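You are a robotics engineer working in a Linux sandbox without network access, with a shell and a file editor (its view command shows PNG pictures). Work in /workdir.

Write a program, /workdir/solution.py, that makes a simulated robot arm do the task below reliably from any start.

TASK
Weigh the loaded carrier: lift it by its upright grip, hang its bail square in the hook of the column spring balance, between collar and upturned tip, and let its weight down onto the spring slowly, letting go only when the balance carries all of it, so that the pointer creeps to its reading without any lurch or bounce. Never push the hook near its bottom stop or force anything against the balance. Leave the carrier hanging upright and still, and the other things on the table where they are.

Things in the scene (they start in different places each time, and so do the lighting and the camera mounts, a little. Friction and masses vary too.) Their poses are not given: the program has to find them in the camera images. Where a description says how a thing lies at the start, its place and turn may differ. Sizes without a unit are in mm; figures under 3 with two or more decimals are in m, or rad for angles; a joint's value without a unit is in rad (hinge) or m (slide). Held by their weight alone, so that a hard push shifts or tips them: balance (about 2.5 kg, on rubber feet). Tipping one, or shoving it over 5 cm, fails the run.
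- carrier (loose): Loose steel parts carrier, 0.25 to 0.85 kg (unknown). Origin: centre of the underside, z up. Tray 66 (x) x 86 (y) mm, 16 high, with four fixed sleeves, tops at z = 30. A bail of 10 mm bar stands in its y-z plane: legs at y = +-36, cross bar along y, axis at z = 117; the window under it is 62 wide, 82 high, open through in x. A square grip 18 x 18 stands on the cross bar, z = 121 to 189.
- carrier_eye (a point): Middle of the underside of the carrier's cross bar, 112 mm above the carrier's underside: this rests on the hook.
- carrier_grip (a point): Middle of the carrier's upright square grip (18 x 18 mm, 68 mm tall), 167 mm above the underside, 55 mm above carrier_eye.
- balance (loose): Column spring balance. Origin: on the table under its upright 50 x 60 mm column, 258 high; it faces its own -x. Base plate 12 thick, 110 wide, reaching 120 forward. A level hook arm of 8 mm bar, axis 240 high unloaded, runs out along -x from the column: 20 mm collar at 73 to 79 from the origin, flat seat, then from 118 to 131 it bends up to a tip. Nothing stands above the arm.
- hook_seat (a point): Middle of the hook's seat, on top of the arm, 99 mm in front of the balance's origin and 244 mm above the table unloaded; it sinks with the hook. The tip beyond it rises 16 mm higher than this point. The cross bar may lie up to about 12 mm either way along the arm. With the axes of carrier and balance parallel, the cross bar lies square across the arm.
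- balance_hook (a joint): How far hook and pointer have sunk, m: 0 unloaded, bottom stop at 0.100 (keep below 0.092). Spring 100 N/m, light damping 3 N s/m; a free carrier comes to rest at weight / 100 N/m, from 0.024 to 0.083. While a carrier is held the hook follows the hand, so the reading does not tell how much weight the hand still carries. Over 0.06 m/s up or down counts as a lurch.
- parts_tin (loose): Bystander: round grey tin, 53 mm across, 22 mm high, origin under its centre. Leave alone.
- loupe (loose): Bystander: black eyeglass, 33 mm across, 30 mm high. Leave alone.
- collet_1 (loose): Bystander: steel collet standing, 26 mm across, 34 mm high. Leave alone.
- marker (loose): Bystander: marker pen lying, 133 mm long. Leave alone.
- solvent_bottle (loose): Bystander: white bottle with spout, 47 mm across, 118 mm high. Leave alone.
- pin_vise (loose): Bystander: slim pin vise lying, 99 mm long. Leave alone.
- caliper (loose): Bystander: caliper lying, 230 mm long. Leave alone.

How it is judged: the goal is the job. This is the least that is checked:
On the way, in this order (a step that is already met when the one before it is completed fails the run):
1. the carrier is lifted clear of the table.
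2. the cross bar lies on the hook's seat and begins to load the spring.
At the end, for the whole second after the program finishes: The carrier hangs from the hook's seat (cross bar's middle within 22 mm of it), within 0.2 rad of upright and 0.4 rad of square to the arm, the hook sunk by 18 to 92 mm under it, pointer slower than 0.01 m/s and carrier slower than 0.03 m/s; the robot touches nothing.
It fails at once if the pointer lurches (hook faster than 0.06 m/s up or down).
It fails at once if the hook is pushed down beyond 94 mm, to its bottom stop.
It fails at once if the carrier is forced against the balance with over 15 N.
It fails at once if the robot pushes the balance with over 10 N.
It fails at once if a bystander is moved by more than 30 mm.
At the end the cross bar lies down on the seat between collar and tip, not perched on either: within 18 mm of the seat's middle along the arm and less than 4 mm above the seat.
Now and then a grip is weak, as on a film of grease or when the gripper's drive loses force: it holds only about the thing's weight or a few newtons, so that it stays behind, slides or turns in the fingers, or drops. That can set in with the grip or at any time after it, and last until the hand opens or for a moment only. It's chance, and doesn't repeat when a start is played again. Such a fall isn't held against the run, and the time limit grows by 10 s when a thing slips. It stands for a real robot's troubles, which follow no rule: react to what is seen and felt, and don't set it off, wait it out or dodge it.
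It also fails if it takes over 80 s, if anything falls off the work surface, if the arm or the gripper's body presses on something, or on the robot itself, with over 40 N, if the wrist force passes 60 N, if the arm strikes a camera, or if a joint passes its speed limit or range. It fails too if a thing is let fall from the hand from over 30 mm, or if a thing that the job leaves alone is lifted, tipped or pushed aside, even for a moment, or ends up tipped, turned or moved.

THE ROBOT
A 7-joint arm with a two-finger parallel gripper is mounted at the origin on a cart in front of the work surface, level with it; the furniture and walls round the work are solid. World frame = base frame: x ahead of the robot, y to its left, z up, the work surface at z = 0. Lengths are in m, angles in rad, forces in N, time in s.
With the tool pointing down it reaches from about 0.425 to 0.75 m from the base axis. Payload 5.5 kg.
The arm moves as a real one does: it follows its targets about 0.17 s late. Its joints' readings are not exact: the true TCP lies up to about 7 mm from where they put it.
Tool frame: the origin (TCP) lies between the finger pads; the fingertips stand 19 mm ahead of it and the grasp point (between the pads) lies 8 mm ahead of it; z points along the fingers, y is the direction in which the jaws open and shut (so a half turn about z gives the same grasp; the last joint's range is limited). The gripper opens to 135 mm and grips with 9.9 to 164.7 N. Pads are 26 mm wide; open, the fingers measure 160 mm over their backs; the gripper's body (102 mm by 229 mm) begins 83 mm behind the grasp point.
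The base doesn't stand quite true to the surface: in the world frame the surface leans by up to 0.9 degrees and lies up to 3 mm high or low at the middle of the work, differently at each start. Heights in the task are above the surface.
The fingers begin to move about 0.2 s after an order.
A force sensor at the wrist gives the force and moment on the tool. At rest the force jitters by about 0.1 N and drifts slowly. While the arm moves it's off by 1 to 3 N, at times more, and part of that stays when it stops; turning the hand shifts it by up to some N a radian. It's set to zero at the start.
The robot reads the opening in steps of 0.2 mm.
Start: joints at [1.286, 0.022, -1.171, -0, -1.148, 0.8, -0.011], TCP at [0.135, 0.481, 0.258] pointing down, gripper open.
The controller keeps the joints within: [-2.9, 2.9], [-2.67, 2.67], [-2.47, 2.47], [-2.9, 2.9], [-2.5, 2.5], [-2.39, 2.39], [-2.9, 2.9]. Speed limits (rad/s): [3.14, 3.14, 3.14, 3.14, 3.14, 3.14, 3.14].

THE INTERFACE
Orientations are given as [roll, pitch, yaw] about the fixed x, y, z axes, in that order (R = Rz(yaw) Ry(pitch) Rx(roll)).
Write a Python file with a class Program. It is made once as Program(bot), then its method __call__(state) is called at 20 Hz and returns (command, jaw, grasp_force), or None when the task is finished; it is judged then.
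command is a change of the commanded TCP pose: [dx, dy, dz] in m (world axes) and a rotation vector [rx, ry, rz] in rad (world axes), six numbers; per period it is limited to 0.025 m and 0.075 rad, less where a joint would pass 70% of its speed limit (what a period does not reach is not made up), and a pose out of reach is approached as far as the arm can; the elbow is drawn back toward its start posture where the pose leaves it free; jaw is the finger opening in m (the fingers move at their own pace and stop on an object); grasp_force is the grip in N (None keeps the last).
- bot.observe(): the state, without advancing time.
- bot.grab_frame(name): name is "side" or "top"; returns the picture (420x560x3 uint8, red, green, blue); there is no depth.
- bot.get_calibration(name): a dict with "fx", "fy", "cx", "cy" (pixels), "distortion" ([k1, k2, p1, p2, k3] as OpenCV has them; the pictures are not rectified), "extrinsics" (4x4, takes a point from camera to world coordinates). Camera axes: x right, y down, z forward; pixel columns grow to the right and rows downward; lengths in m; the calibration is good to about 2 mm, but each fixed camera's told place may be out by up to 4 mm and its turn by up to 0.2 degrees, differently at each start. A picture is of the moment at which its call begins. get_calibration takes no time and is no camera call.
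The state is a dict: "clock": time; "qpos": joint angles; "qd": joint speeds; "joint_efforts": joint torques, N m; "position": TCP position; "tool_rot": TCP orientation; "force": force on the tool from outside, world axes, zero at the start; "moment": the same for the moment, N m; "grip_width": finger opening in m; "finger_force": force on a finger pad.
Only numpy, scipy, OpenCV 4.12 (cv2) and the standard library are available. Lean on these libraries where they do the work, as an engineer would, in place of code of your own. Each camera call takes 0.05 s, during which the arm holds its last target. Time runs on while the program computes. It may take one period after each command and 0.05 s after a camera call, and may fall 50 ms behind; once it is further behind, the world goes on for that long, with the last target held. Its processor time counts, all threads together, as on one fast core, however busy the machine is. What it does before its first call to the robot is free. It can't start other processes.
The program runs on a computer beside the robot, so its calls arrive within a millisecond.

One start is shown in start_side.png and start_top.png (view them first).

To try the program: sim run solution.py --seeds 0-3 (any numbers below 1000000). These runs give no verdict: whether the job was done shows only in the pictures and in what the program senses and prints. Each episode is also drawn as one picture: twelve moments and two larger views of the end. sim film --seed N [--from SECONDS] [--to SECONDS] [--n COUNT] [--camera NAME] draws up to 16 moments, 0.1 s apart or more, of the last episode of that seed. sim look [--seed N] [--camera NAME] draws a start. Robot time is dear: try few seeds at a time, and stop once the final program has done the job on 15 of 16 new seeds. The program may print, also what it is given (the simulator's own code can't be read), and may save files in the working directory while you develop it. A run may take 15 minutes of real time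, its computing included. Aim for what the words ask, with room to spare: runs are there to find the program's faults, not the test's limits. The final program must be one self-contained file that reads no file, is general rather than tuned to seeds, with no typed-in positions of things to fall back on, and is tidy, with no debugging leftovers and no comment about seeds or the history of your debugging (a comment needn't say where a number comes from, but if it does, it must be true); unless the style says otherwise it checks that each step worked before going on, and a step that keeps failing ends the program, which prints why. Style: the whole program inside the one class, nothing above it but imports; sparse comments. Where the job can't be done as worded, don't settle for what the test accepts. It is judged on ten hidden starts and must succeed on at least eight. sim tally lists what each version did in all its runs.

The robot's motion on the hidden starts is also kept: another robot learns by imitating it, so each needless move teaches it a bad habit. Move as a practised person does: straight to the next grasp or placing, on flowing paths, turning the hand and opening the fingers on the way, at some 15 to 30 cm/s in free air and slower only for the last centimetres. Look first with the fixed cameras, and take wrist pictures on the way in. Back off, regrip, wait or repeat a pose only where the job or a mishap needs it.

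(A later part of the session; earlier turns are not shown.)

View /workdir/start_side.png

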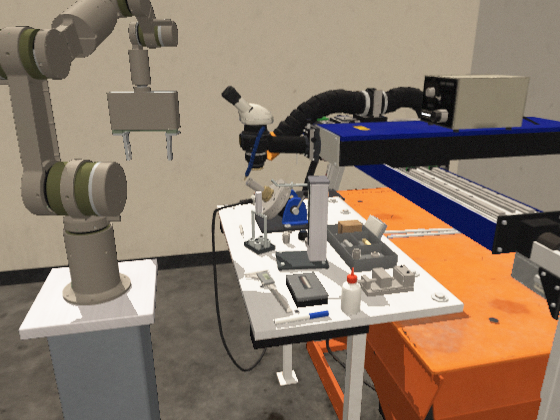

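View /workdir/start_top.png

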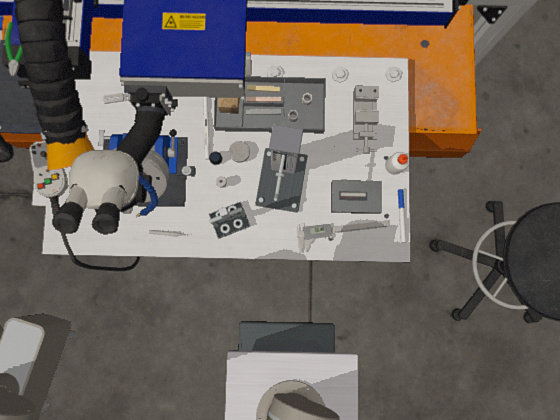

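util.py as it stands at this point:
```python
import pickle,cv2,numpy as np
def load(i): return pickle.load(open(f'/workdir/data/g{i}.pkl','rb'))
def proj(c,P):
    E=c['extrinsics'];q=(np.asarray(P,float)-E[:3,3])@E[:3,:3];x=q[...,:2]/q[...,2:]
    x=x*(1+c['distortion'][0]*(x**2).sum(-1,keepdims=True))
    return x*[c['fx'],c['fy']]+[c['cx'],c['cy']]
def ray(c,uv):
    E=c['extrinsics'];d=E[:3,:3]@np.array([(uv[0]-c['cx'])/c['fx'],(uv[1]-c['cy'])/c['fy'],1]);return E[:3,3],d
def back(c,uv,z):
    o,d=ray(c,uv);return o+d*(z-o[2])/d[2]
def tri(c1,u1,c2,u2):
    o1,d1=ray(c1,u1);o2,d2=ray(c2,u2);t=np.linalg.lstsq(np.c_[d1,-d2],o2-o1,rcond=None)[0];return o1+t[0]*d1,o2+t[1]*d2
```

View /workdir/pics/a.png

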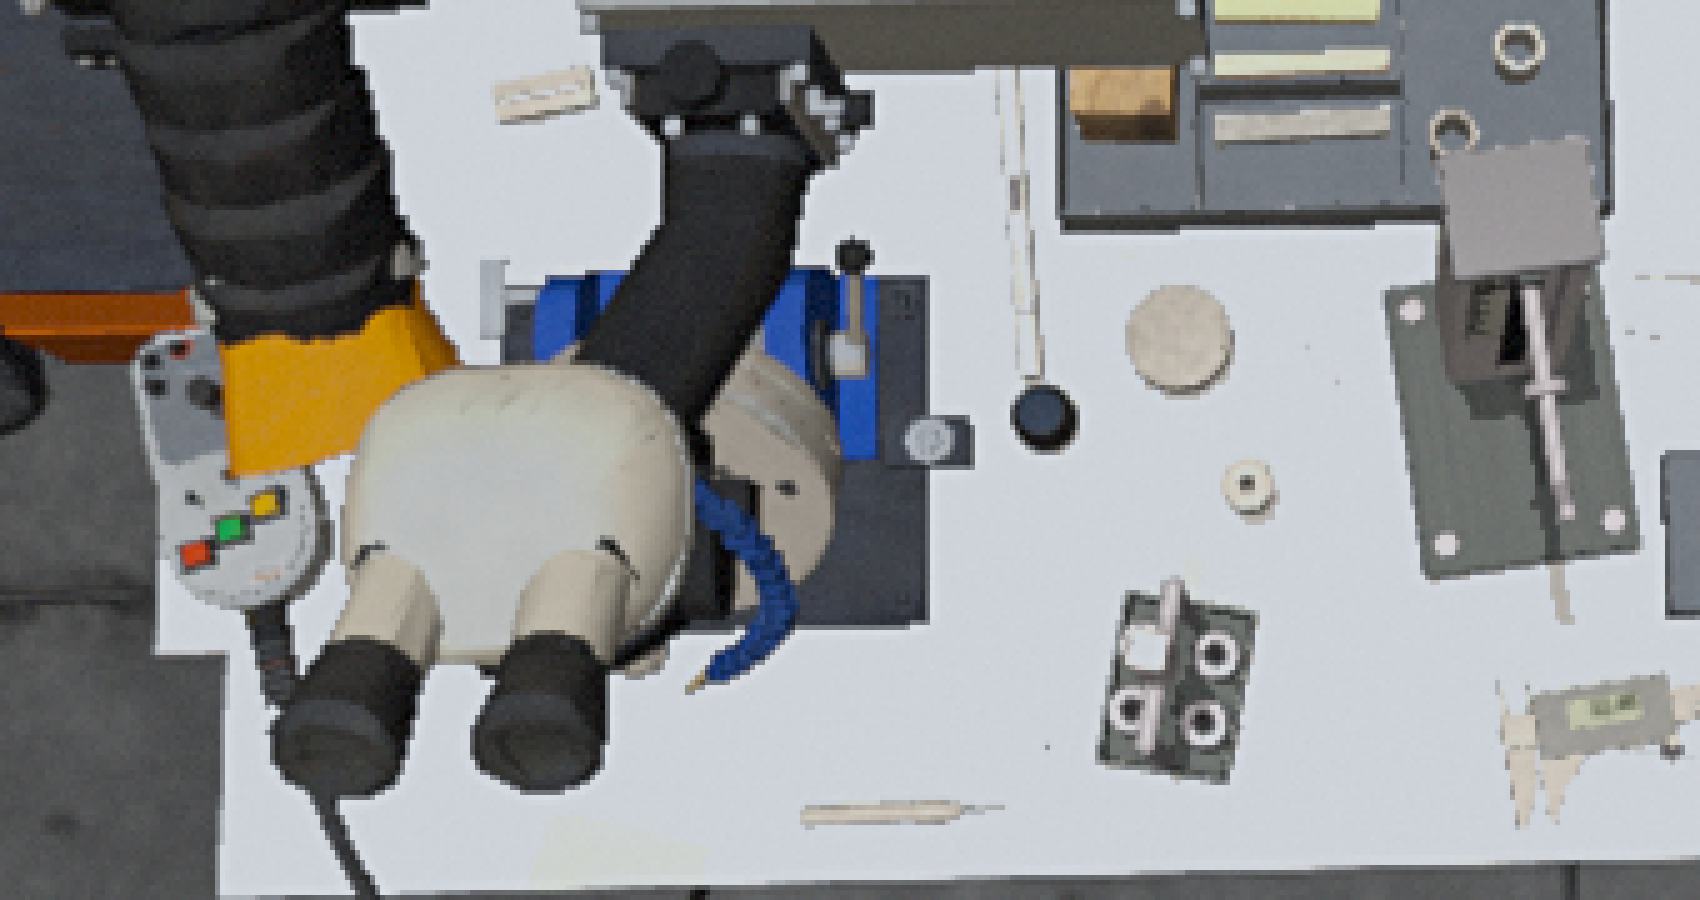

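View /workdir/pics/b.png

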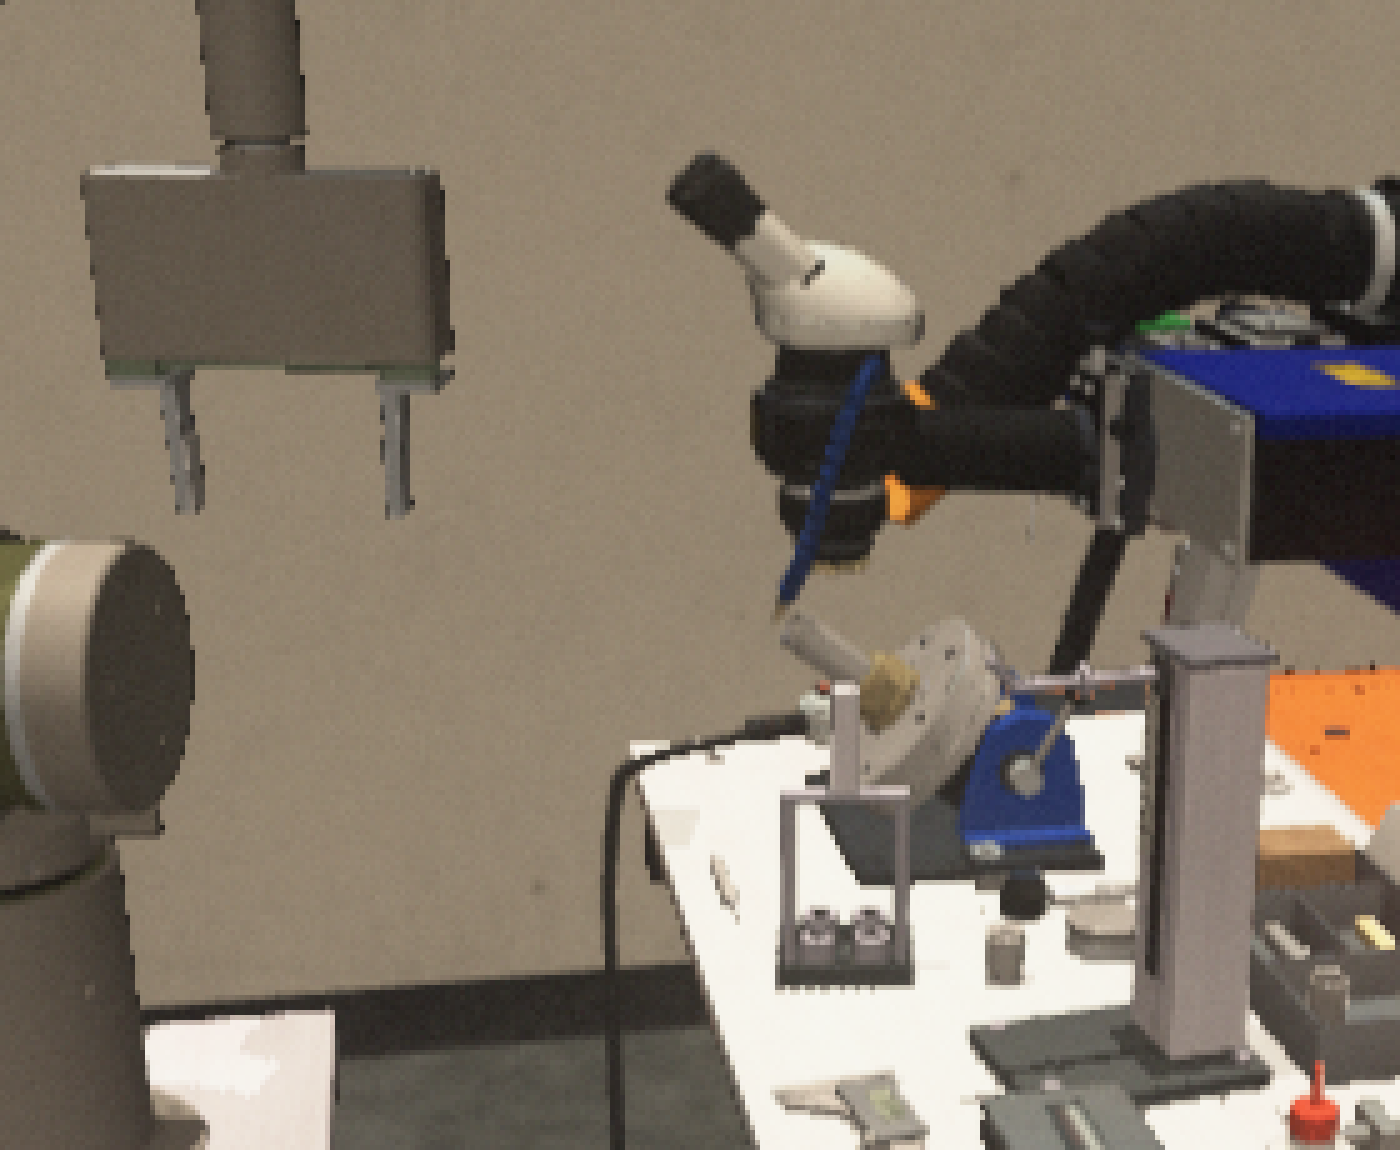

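```bash
cd /workdir; python3 -c "
from util import *
np.set_printoptions(precision=4,suppress=True)
d=load(4);ct=d['top'][1];cs=d['side'][1]
T=lambda x,y:(x/5-.5,y/5+100-.5);S=lambda x,y:(x/5+80-.5,y/5+60-.5)
print('nozzle',tri(ct,T(690,690),cs,S(778,615)))
print('nozzle mid',tri(ct,T(790,600),cs,S(825,490)))
print('eyepiece',tri(ct,T(540,745),cs,S(690,175)))
print('head',tri(ct,T(690,480),cs,S(860,320)))
print('grip',tri(ct,T(1147,648),cs,S(846,688)))
print('cap',tri(ct,T(1520,207),cs,S(1210,642)))
print('collar',tri(ct,T(1545,386),cs,S(1085,680)))
print('shelf',tri(ct,T(1205,65),cs,S(1250,560)))
for p in [(1385,291),(1424,580),(1641,549),(1411,310),(1446,544),(1614,521)]: print(back(ct,T(*p),.012))
for p in [(1438,154),(1588,138),(1604,259),(1453,277)]: print(back(ct,T(*p),.262))
print(back(ct,T(1545,386),.24))
for p in [(1216,654),(1204,722),(1132,710)]: print(back(ct,T(*p),.03))
"
```

```text
nozzle (array([0.4534, 0.3558, 0.183 ]), array([0.4572, 0.3552, 0.1831]))
nozzle mid (array([0.4797, 0.292 , 0.2851]), array([0.4804, 0.2919, 0.2851]))
eyepiece (array([0.4109, 0.3348, 0.4848]), array([0.4032, 0.3357, 0.4845]))
head (array([0.5124, 0.3069, 0.3943]), array([0.508 , 0.3077, 0.3938]))
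grip (array([0.4649, 0.1563, 0.1905]), array([0.4674, 0.1559, 0.1907]))
cap (array([ 0.6401, -0.0092,  0.2565]), array([ 0.6438, -0.0102,  0.2575]))
collar (array([ 0.5658, -0.0176,  0.2421]), array([ 0.5686, -0.0183,  0.2426]))
shelf (array([0.7031, 0.1217, 0.2656]), array([0.7152, 0.1179, 0.269 ]))
[0.6589 0.0467 0.012 ]
[0.5116 0.0318 0.012 ]
[ 0.5239 -0.0768  0.012 ]
[0.6488 0.0339 0.012 ]
[0.5293 0.0202 0.012 ]
[ 0.5383 -0.064   0.012 ]
[0.6626 0.0248 0.262 ]
[ 0.6677 -0.0386  0.262 ]
[ 0.6154 -0.0431  0.262 ]
[0.6096 0.0203 0.262 ]
[ 0.5662 -0.0178  0.24  ]
[0.4763 0.135  0.03  ]
[0.4432 0.1415 0.03  ]
[0.4502 0.1764 0.03  ]
```

```bash
cd /workdir; cat > vis.py <<'E'
import cv2
import numpy as np
from scipy.spatial import ConvexHull
from scipy.spatial.transform import Rotation as Rot

class Vis:
    @staticmethod
    def box(x, y, z):
        return ("box", np.array([x, y, z], float).T / 1000)
    @staticmethod
    def rod(a, b, radius):
        return ("rod", np.array([a, b], float) / 1000, radius / 1000)

    def models(self):
        box, rod = self.box, self.rod
        self.carrier = [box((-33, 33), (-43, 43), (0, 16)), box((-9, 9), (-9, 9), (121, 189)),
                        rod((0, -41, 117), (0, 41, 117), 5)]
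        self.carrier += [rod((0, y, 16), (0, y, 117), 5) for y in (-36, 36)]
        self.carrier += [rod((x, y, 16), (x, y, 30), 11) for x in (-18, 18) for y in (-17, 17)]
        self.balance = [box((-120, 30), (-55, 55), (0, 12)), box((-25, 25), (-30, 30), (12, 254)),
                        box((-27, 27), (-32, 32), (254, 258)),
                        rod((-25, 0, 240), (-118, 0, 240), 4), rod((-73, 0, 240), (-79, 0, 240), 10),
                        rod((-118, 0, 240), (-131, 0, 256), 4)]

    @staticmethod
    def project(cal, pts):
        e = cal["extrinsics"]
        q = (pts - e[:3, 3]) @ e[:3, :3]
        uv = q[..., :2] / q[..., 2:]
        uv = uv * (1 + cal["distortion"][0] * (uv ** 2).sum(-1, keepdims=True))
        return (uv * [cal["fx"], cal["fy"]] + [cal["cx"], cal["cy"]]).astype(np.float32)

    def rectify(self, grey, cal, z):
        gx, gy = np.meshgrid(self.XS, self.YS, indexing="ij")
        return cv2.remap(grey, self.project(cal, np.dstack([gx, gy, np.full_like(gx, z)])), None,
                         cv2.INTER_LINEAR, borderMode=cv2.BORDER_REPLICATE)
    XS=np.arange(.28,.86,.0025); YS=np.arange(-.36,.42,.0025)
E
cat > t1.py <<'E'
from util import *
from vis import *
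v=Vis()
def tmpl(kind,yaw):
    n=56 if kind=='b' else 26
    gx,gy=np.meshgrid(*[np.arange(-n,n+1)*2.5]*2,indexing='ij')
    c,s=np.cos(yaw),np.sin(yaw);x=c*gx+s*gy;y=-s*gx+c*gy
    if kind=='c': d=np.maximum(abs(x)-33,abs(y)-43)
    else: d=np.maximum(abs(x+45)-75,abs(y)-55)
    t=np.clip(d/2,-1,1)*(abs(d)<6)
    if kind=='b': t*= (x<10)
    return (t/np.abs(t).sum()).astype(np.float32)
import time
from scipy.optimize import minimize
from scipy.ndimage import map_coordinates
acc={}
for i in range(12):
    d=load(i);img,cal=d['top'];g=cv2.cvtColor(img,cv2.COLOR_RGB2GRAY).astype(np.float32)
    r=v.rectify(g,cal,.014); r=np.clip(r/np.percentile(r,80),.4,1).astype(np.float32)
    for k,yaws in(('c',np.arange(-90,90,4)),('b',np.arange(-40,41,2))):
        S=np.array([cv2.filter2D(r,-1,tmpl(k,np.radians(a))) for a in yaws])
        a,ix,iy=np.unravel_index(S.argmax(),S.shape)
        m=S.max(0);b=m.max();m[max(0,ix-15):ix+15,max(0,iy-15):iy+15]=0
        print(i,k,round(v.XS[ix],4),round(v.YS[iy],4),yaws[a],round(b,3),round(m.max(),3),end=' | ')
        yaw=np.radians(yaws[a])
        for z in ([.03,.122] if k=='c' else [.012,.242,.258]):
            n=np.arange(-60,60.1,.25)/1000 if k=='c' else np.arange(-160,80.1,.5)/1000
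            n2=n if k=='c' else np.arange(-120,120.1,.5)/1000
            x,y=np.meshgrid(n,n2,indexing='ij');c,s=np.cos(yaw),np.sin(yaw)
            P=np.dstack([v.XS[ix]+c*x-s*y,v.YS[iy]+s*x+c*y,z+0*x])
            acc.setdefault((k,z),[]).append(cv2.remap(g,v.project(cal,P),None,cv2.INTER_CUBIC))
    print()
o=[np.median(a,0) for a in acc.values()]
for a in o: a[::40,::4]=255;a[::4,::40]=255
cv2.imwrite('pics/a.png',np.vstack([np.hstack(o[:2]+[o[0]*0]),np.hstack(o[2:])]))
E
python3 t1.py
```

View /workdir/pics/a.png

```text
0 c 0.4825 0.165 22 0.262 0.211 | 0 b 0.6375 -0.01 -12 0.262 0.183 | 
1 c 0.46 0.1825 14 0.267 0.207 | 1 b 0.615 0.005 4 0.243 0.18 | 
2 c 0.4775 0.185 -30 0.265 0.206 | 2 b 0.625 -0.0075 -10 0.251 0.18 | 
3 c 0.46 0.0975 -42 0.298 0.233 | 3 b 0.635 0.0125 6 0.287 0.187 | 
4 c 0.4625 0.155 78 0.283 0.214 | 4 b 0.635 -0.01 6 0.265 0.182 | 
5 c 0.44 0.1925 30 0.271 0.216 | 5 b 0.63 -0.0125 8 0.254 0.188 | 
6 c 0.5025 0.1575 -22 0.247 0.21 | 6 b 0.6175 0.0025 -2 0.235 0.18 | 
7 c 0.4475 0.1875 -54 0.293 0.223 | 7 b 0.6375 0.0375 -6 0.285 0.191 | 
8 c 0.46 0.0925 18 0.263 0.223 | 8 b 0.6225 -0.03 -2 0.263 0.181 | 
9 c 0.47 0.12 -10 0.273 0.218 | 9 b 0.6525 0.0375 4 0.267 0.19 | 
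10 c 0.445 0.1125 14 0.273 0.203 | 10 b 0.63 -0.0075 -6 0.244 0.166 | 
11 c 0.48 0.1925 -2 0.23 0.204 | 11 b 0.6225 -0.005 -6 0.223 0.18 | 
[ WARN:0@21.416] global loadsave.cpp:1063 imwrite_ Unsupported depth image for selected encoder is fallbacked to CV_8U.
```

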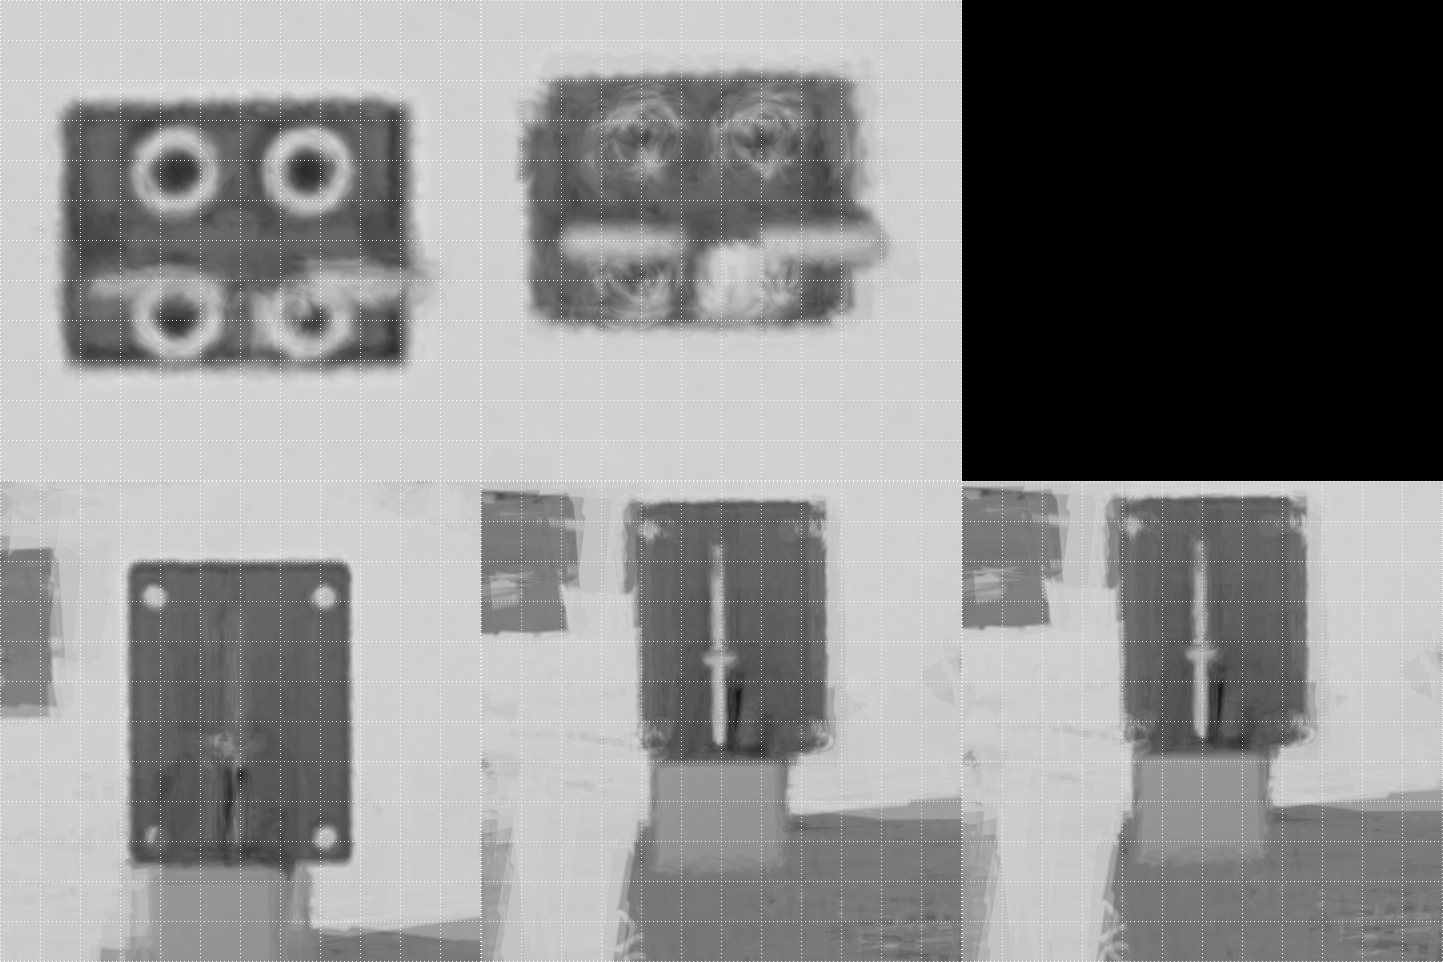

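```bash
cd /workdir; cat > vis.py <<'E'
import cv2
import numpy as np
from scipy.optimize import minimize
from scipy.spatial.transform import Rotation as Rot

class Vis:
    XS=np.arange(.28,.86,.0025); YS=np.arange(-.36,.42,.0025)
    def __init__(self, p={}):
        g=p.get
        box, rod = self.box, self.rod
        self.carrier = [box((-33, 33), (-43, 43), (0, 16)), box((-9, 9), (-9, 9), (121, 189)),
                        rod((0, -41, 117), (0, 41, 117), 5)]
        self.carrier += [rod((0, y, 16), (0, y, 117), 5) for y in (-36, 36)]
        self.carrier += [rod((x, y, 16), (x, y, 30), r) for x in (-g('sx',18), g('sx',18)) for y in (-g('sy',16.5), g('sy',16.5)) for r in (g('r1',11),g('r2',5.5))]
        self.balance = [box((-120, g('pb',30)), (-55, 55), (g('p0',0), 12)), box((-25, 25), (-30, 30), (12, g('c0',256))),
                        box((-g('cx',27), g('cx',27)), (-g('cy',32), g('cy',32)), (g('c0',256), g('c1',260))),
                        rod((-25, 0, 240), (-118, 0, 240), 4), rod((-73, 0, 240), (-79, 0, 240), 10),
                        rod((-118, 0, 240), (-131, 0, 256), 4)]
        self.balance += [rod((x, y, 12), (x, y, 13), g('sr',6)) for x in (g('s0',-102), g('s1',18)) for y in (-g('s2',42.5), g('s2',42.5))]

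    @staticmethod
    def box(x, y, z):
        lo, hi = np.array([x, y, z]).T / 1000
        return (lo + hi) / 2, np.eye(3), (hi - lo) / 2, False

    @staticmethod
    def rod(a, b, radius):
        a, b = np.array([a, b]) / 1000
        axes = Rot.align_vectors([b - a], [[0, 0, 1]])[0].as_matrix()
        return (a + b) / 2, axes, np.array([radius / 1000, radius / 1000, np.linalg.norm(b - a) / 2]), True

    @staticmethod
    def outline(parts, eye, step=0.004):
        """Points and tangents of the edges of a model that can be seen from eye."""
        pts, tangents = [], []
        for centre, axes, half, is_round in parts:
            view = (eye - centre) @ axes
            lines = []
            if is_round:
                side = np.array([-view[1], view[0], 0]) * half[0] / np.hypot(*view[:2])
                lines = [(side, 2), (-side, 2)]
                a = np.linspace(0, 2 * np.pi, int(6.3 * half[0] / step) + 2)[1:]
                ring = np.c_[np.cos(a), np.sin(a), 0 * a]
                pts.append(centre + (ring * half[0] + [0, 0, np.sign(view[2]) * half[2]]) @ axes.T)
                tangents.append(np.cross(ring, [0, 0, 1]) @ axes.T)
            else:
                for k in range(3):
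                    lines += [(np.insert(s, k, 0) * half, k) for s in ((1, 1), (1, -1), (-1, 1), (-1, -1))]
            for mid, k in lines:
                n = int(2 * half[k] / step)
                t = (np.arange(n) - (n - 1) / 2) * step
                pts.append(centre + axes @ mid + t[:, None] * axes[:, k])
                tangents.append(np.tile(axes[:, k], (n, 1)))
        pts, tangents = np.vstack(pts), np.vstack(tangents)
        seen = np.ones(len(pts), bool)
        for centre, axes, half, is_round in parts:
            inner = np.maximum(half * ([.7, .7, 1] if is_round else 1) - 3e-4, 1e-5)
            origin, ray = (pts - centre) @ axes, (eye - pts) @ axes + 1e-9
            t0, t1 = (-inner - origin) / ray, (inner - origin) / ray
            seen &= np.maximum(np.minimum(t0, t1).max(1), 0) > np.maximum(t0, t1).min(1)
        return pts[seen], tangents[seen]

    @staticmethod
    def project(cal, pts):
        e = cal["extrinsics"]
        q = (pts - e[:3, 3]) @ e[:3, :3]
        uv = q[..., :2] / q[..., 2:]
        uv = uv * (1 + cal["distortion"][0] * (uv ** 2).sum(-1, keepdims=True))
        return (uv * [cal["fx"], cal["fy"]] + [cal["cx"], cal["cy"]]).astype(np.float32)

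    def edge_score(self, img, cal, parts, pos, rot):
        """A function scoring batches of small moves (dx, dy, dz, dyaw) of a model by edge contrast."""
        pts, tangents = self.outline(parts, (cal["extrinsics"][:3, 3] - pos) @ rot)
        arm = pts @ rot.T
        uv = self.project(cal, pos + arm)
        along = self.project(cal, pos + arm + 0.002 * tangents @ rot.T) - uv
        length = np.linalg.norm(along, axis=1)
        normal = along[:, ::-1] * np.float32([1, -1]) / (length[:, None] + 1e-6)
        weight = length / length.sum()
        moves = [*np.eye(3), np.cross([0, 0, 1], arm)]
        jac = np.array([(self.project(cal, pos + arm + 0.002 * m) - uv) / 0.002 for m in moves]).reshape(4, -1)
        def score(moves):
            at = uv + (np.float32(moves) @ jac).reshape(len(moves), -1, 2)
            a, b = (cv2.remap(img, at + s * normal, None, cv2.INTER_LINEAR) for s in (0.7, -0.7))
            c = np.abs(a - b)
            return (c / (c + 30)) @ weight
        return score

    def fit(self, img, cal, parts, pos, yaw, spans, n=7, rounds=3):
        pos = np.array(pos, float)
        for _ in range(rounds):
            score = self.edge_score(img, cal, parts, pos, Rot.from_euler("z", yaw).as_matrix())
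            grid = np.stack(np.meshgrid(*[np.linspace(-s, s, n if s else 1) for s in spans]), -1).reshape(-1, 4)
            s = score(grid)
            best = grid[s.argmax()]
            pos, yaw, spans = pos + best[:3], yaw + best[3], np.multiply(spans, 0.4)
        return pos, yaw, s.max()

    def rectify(self, grey, cal, z):
        gx, gy = np.meshgrid(self.XS, self.YS, indexing="ij")
        return cv2.remap(grey, self.project(cal, np.dstack([gx, gy, np.full_like(gx, z)])), None,
                         cv2.INTER_LINEAR, borderMode=cv2.BORDER_REPLICATE)
def grey(img): return cv2.GaussianBlur(cv2.cvtColor(img,cv2.COLOR_RGB2GRAY).astype(np.float32),(0,0),.5)
def overlay(v,img,cal,parts,pos,rot,k=5,half=(45,55)):
    if np.ndim(rot)==0: rot=Rot.from_euler('z',rot).as_matrix()
    p,_=v.outline(parts,(cal['extrinsics'][:3,3]-pos)@rot);uv=v.project(cal,pos+p@rot.T)
    c=((uv.min(0)+uv.max(0))/2).astype(int)-half
    im=cv2.warpAffine(img[:,:,::-1],np.float32([[1,0,-c[0]],[0,1,-c[1]]]),(2*half[0],2*half[1]))
    o=cv2.resize(im,None,fx=k,fy=k,interpolation=cv2.INTER_CUBIC)
    for q in uv: cv2.circle(o,tuple(np.round(((q-c+.5)*k-.5)).astype(int)),1,(0,0,255),-1)
    return o
E
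cat > t2.py <<'E'
from util import *
from vis import *
import time
np.set_printoptions(precision=1,suppress=True)
I=[(.4825,.165,22,.6375,-.01,-12),(.46,.1825,14,.615,.005,4),(.4775,.185,-30,.625,-.0075,-10),(.46,.0975,-42,.635,.0125,6),(.4625,.155,78,.635,-.01,6),(.44,.1925,30,.63,-.0125,8),(.5025,.1575,-22,.6175,.0025,-2),(.4475,.1875,-54,.6375,.0375,-6),(.46,.0925,18,.6225,-.03,-2),(.47,.12,-10,.6525,.0375,4),(.445,.1125,14,.63,-.0075,-6),(.48,.1925,-2,.6225,-.005,-6)]
D=[load(i) for i in range(12)]
def run(v,show=False,poses=None):
  tot=np.zeros(2);O=[]
  for i,d in enumerate(D):
    row=[]
    for j,(parts,q) in enumerate(((v.carrier,I[i][:3]),(v.balance,I[i][3:]))):
        t=time.time()
        p,a,s=v.fit(grey(d['top'][0]),d['top'][1],parts,[q[0],q[1],0],np.radians(q[2]),[.004,.004,0,.07],rounds=4)
        p2,a2,s2=v.fit(grey(d['side'][0]),d['side'][1],parts,p,a,[.014,0,.014,0],n=15)
        tot[j]+=s+s2
        if show:
            print(i,p*1000,round(np.degrees(a),1),round(s,2),(p2-p)*1000,round(s2,2),round(time.time()-t,3),end=' | ')
            row+=[overlay(v,*d['top'],parts,p,a),overlay(v,*d['side'],parts,p2,a2)]
    if show: print();O.append(np.hstack(row))
  if show: cv2.imwrite('pics/a.png',np.vstack([O[0],O[7],O[11]]))
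  return tot
if __name__=='__main__':
  p=dict(sx=18,sy=16.5,r1=11,r2=5.5,pb=30,p0=0,c0=256,c1=260,cx=27,cy=32,sr=6,s0=-102,s1=18,s2=42.5)
  for k in list(p):
    c=[p[k]+x for x in (-2,-1,0,1,2)]
    s=[run(Vis({**p,k:x})).sum() for x in c];p[k]=c[int(np.argmax(s))];print(k,p[k],np.array(s)*100-max(s)*100)
  run(Vis(p),True)
E
python3 t2.py
```

View /workdir/pics/a.png

```text
sx 18 [-32.4  -8.2   0.   -9.5 -25. ]
sy 16.5 [-31.4  -6.9   0.   -8.2 -33. ]
r1 11 [-40.1 -11.8   0.   -9.7 -36.1]
r2 5.5 [ -9.7  -2.4   0.   -5.4 -28.6]
pb 29 [-1.3  0.  -0.4 -3.2 -8.2]
p0 2 [-10.4  -4.8  -1.   -0.3   0. ]
c0 257 [-4.  -1.3 -1.5  0.  -0.8]
c1 259 [ -8.8   0.   -2.9  -8.6 -13.8]
cx 25 [  0.   -0.5  -2.3 -10.7 -17.7]
cy 33 [-40.2 -14.2  -6.6   0.   -4.6]
sr 5 [ -2.2   0.   -1.1  -6.7 -18.5]
s0 -104 [ 0.  -0.7 -2.6 -5.4 -9.2]
s1 16 [ 0.  -0.4 -1.5 -3.6 -6.3]
s2 42.5 [-4.3 -0.8  0.  -1.6 -4.6]
0 [483.7 165.4   0. ] 20.9 0.58 [-4.5  0.   3.2] 0.48 0.063 | 0 [639.9 -11.1   0. ] -11.1 0.53 [-3.7  0.   0.9] 0.5 0.062 | 
1 [462.1 181.    0. ] 16.5 0.57 [ 8.5  0.  -3.7] 0.52 0.053 | 1 [617.    3.3   0. ] 4.0 0.53 [ 9.7  0.  -6. ] 0.49 0.063 | 
2 [477.8 186.5   0. ] -30.8 0.62 [-4.8  0.   4.3] 0.52 0.056 | 2 [626.2  -8.6   0. ] -9.6 0.54 [-3.5  0.   2.3] 0.52 0.061 | 
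3 [460.8  96.9   0. ] -41.1 0.65 [ 2.   0.  -6.2] 0.52 0.053 | 3 [634.3  12.2   0. ] 6.5 0.55 [ 1.2  0.  -5.6] 0.43 0.064 | 
4 [462.9 155.9   0. ] 78.8 0.63 [3.1 0.  1.5] 0.53 0.049 | 4 [637.6 -10.1   0. ] 6.1 0.57 [4.5 0.  1.2] 0.45 0.063 | 
5 [440.3 193.5   0. ] 30.8 0.64 [-2.3  0.   2.8] 0.56 0.051 | 5 [630.6 -13.7   0. ] 9.8 0.51 [-0.5  0.   0.5] 0.48 0.064 | 
6 [502.5 159.3   0. ] -21.0 0.56 [2.8 0.  5.6] 0.5 0.053 | 6 [619.6   1.2   0. ] -2.9 0.55 [1.1 0.  2.1] 0.51 0.071 | 
7 [448.4 188.    0. ] -56.2 0.62 [-4.3  0.   1.2] 0.52 0.052 | 7 [637.4  36.6   0. ] -6.1 0.5 [-5.1  0.   0.5] 0.51 0.049 | 
8 [460.7  92.4   0. ] 20.1 0.65 [ 4.   0.  -4.3] 0.52 0.045 | 8 [624.2 -29.3   0. ] -2.3 0.58 [ 4.5  0.  -3.2] 0.48 0.076 | 
9 [471.  120.3   0. ] -9.6 0.62 [-9.7  0.   2. ] 0.51 0.056 | 9 [654.4  38.2   0. ] 4.5 0.59 [-8.3  0.  -1.4] 0.48 0.067 | 
10 [446.2 111.3   0. ] 13.4 0.59 [-2.   0.   5.2] 0.47 0.049 | 10 [631.   -7.2   0. ] -5.0 0.5 [-2.  0.  2.] 0.45 0.062 | 
11 [480.3 194.    0. ] -2.1 0.59 [5.1 0.  0.6] 0.48 0.051 | 11 [624.2  -3.3   0. ] -6.1 0.52 [5.7 0.  1.5] 0.47 0.068 |
```

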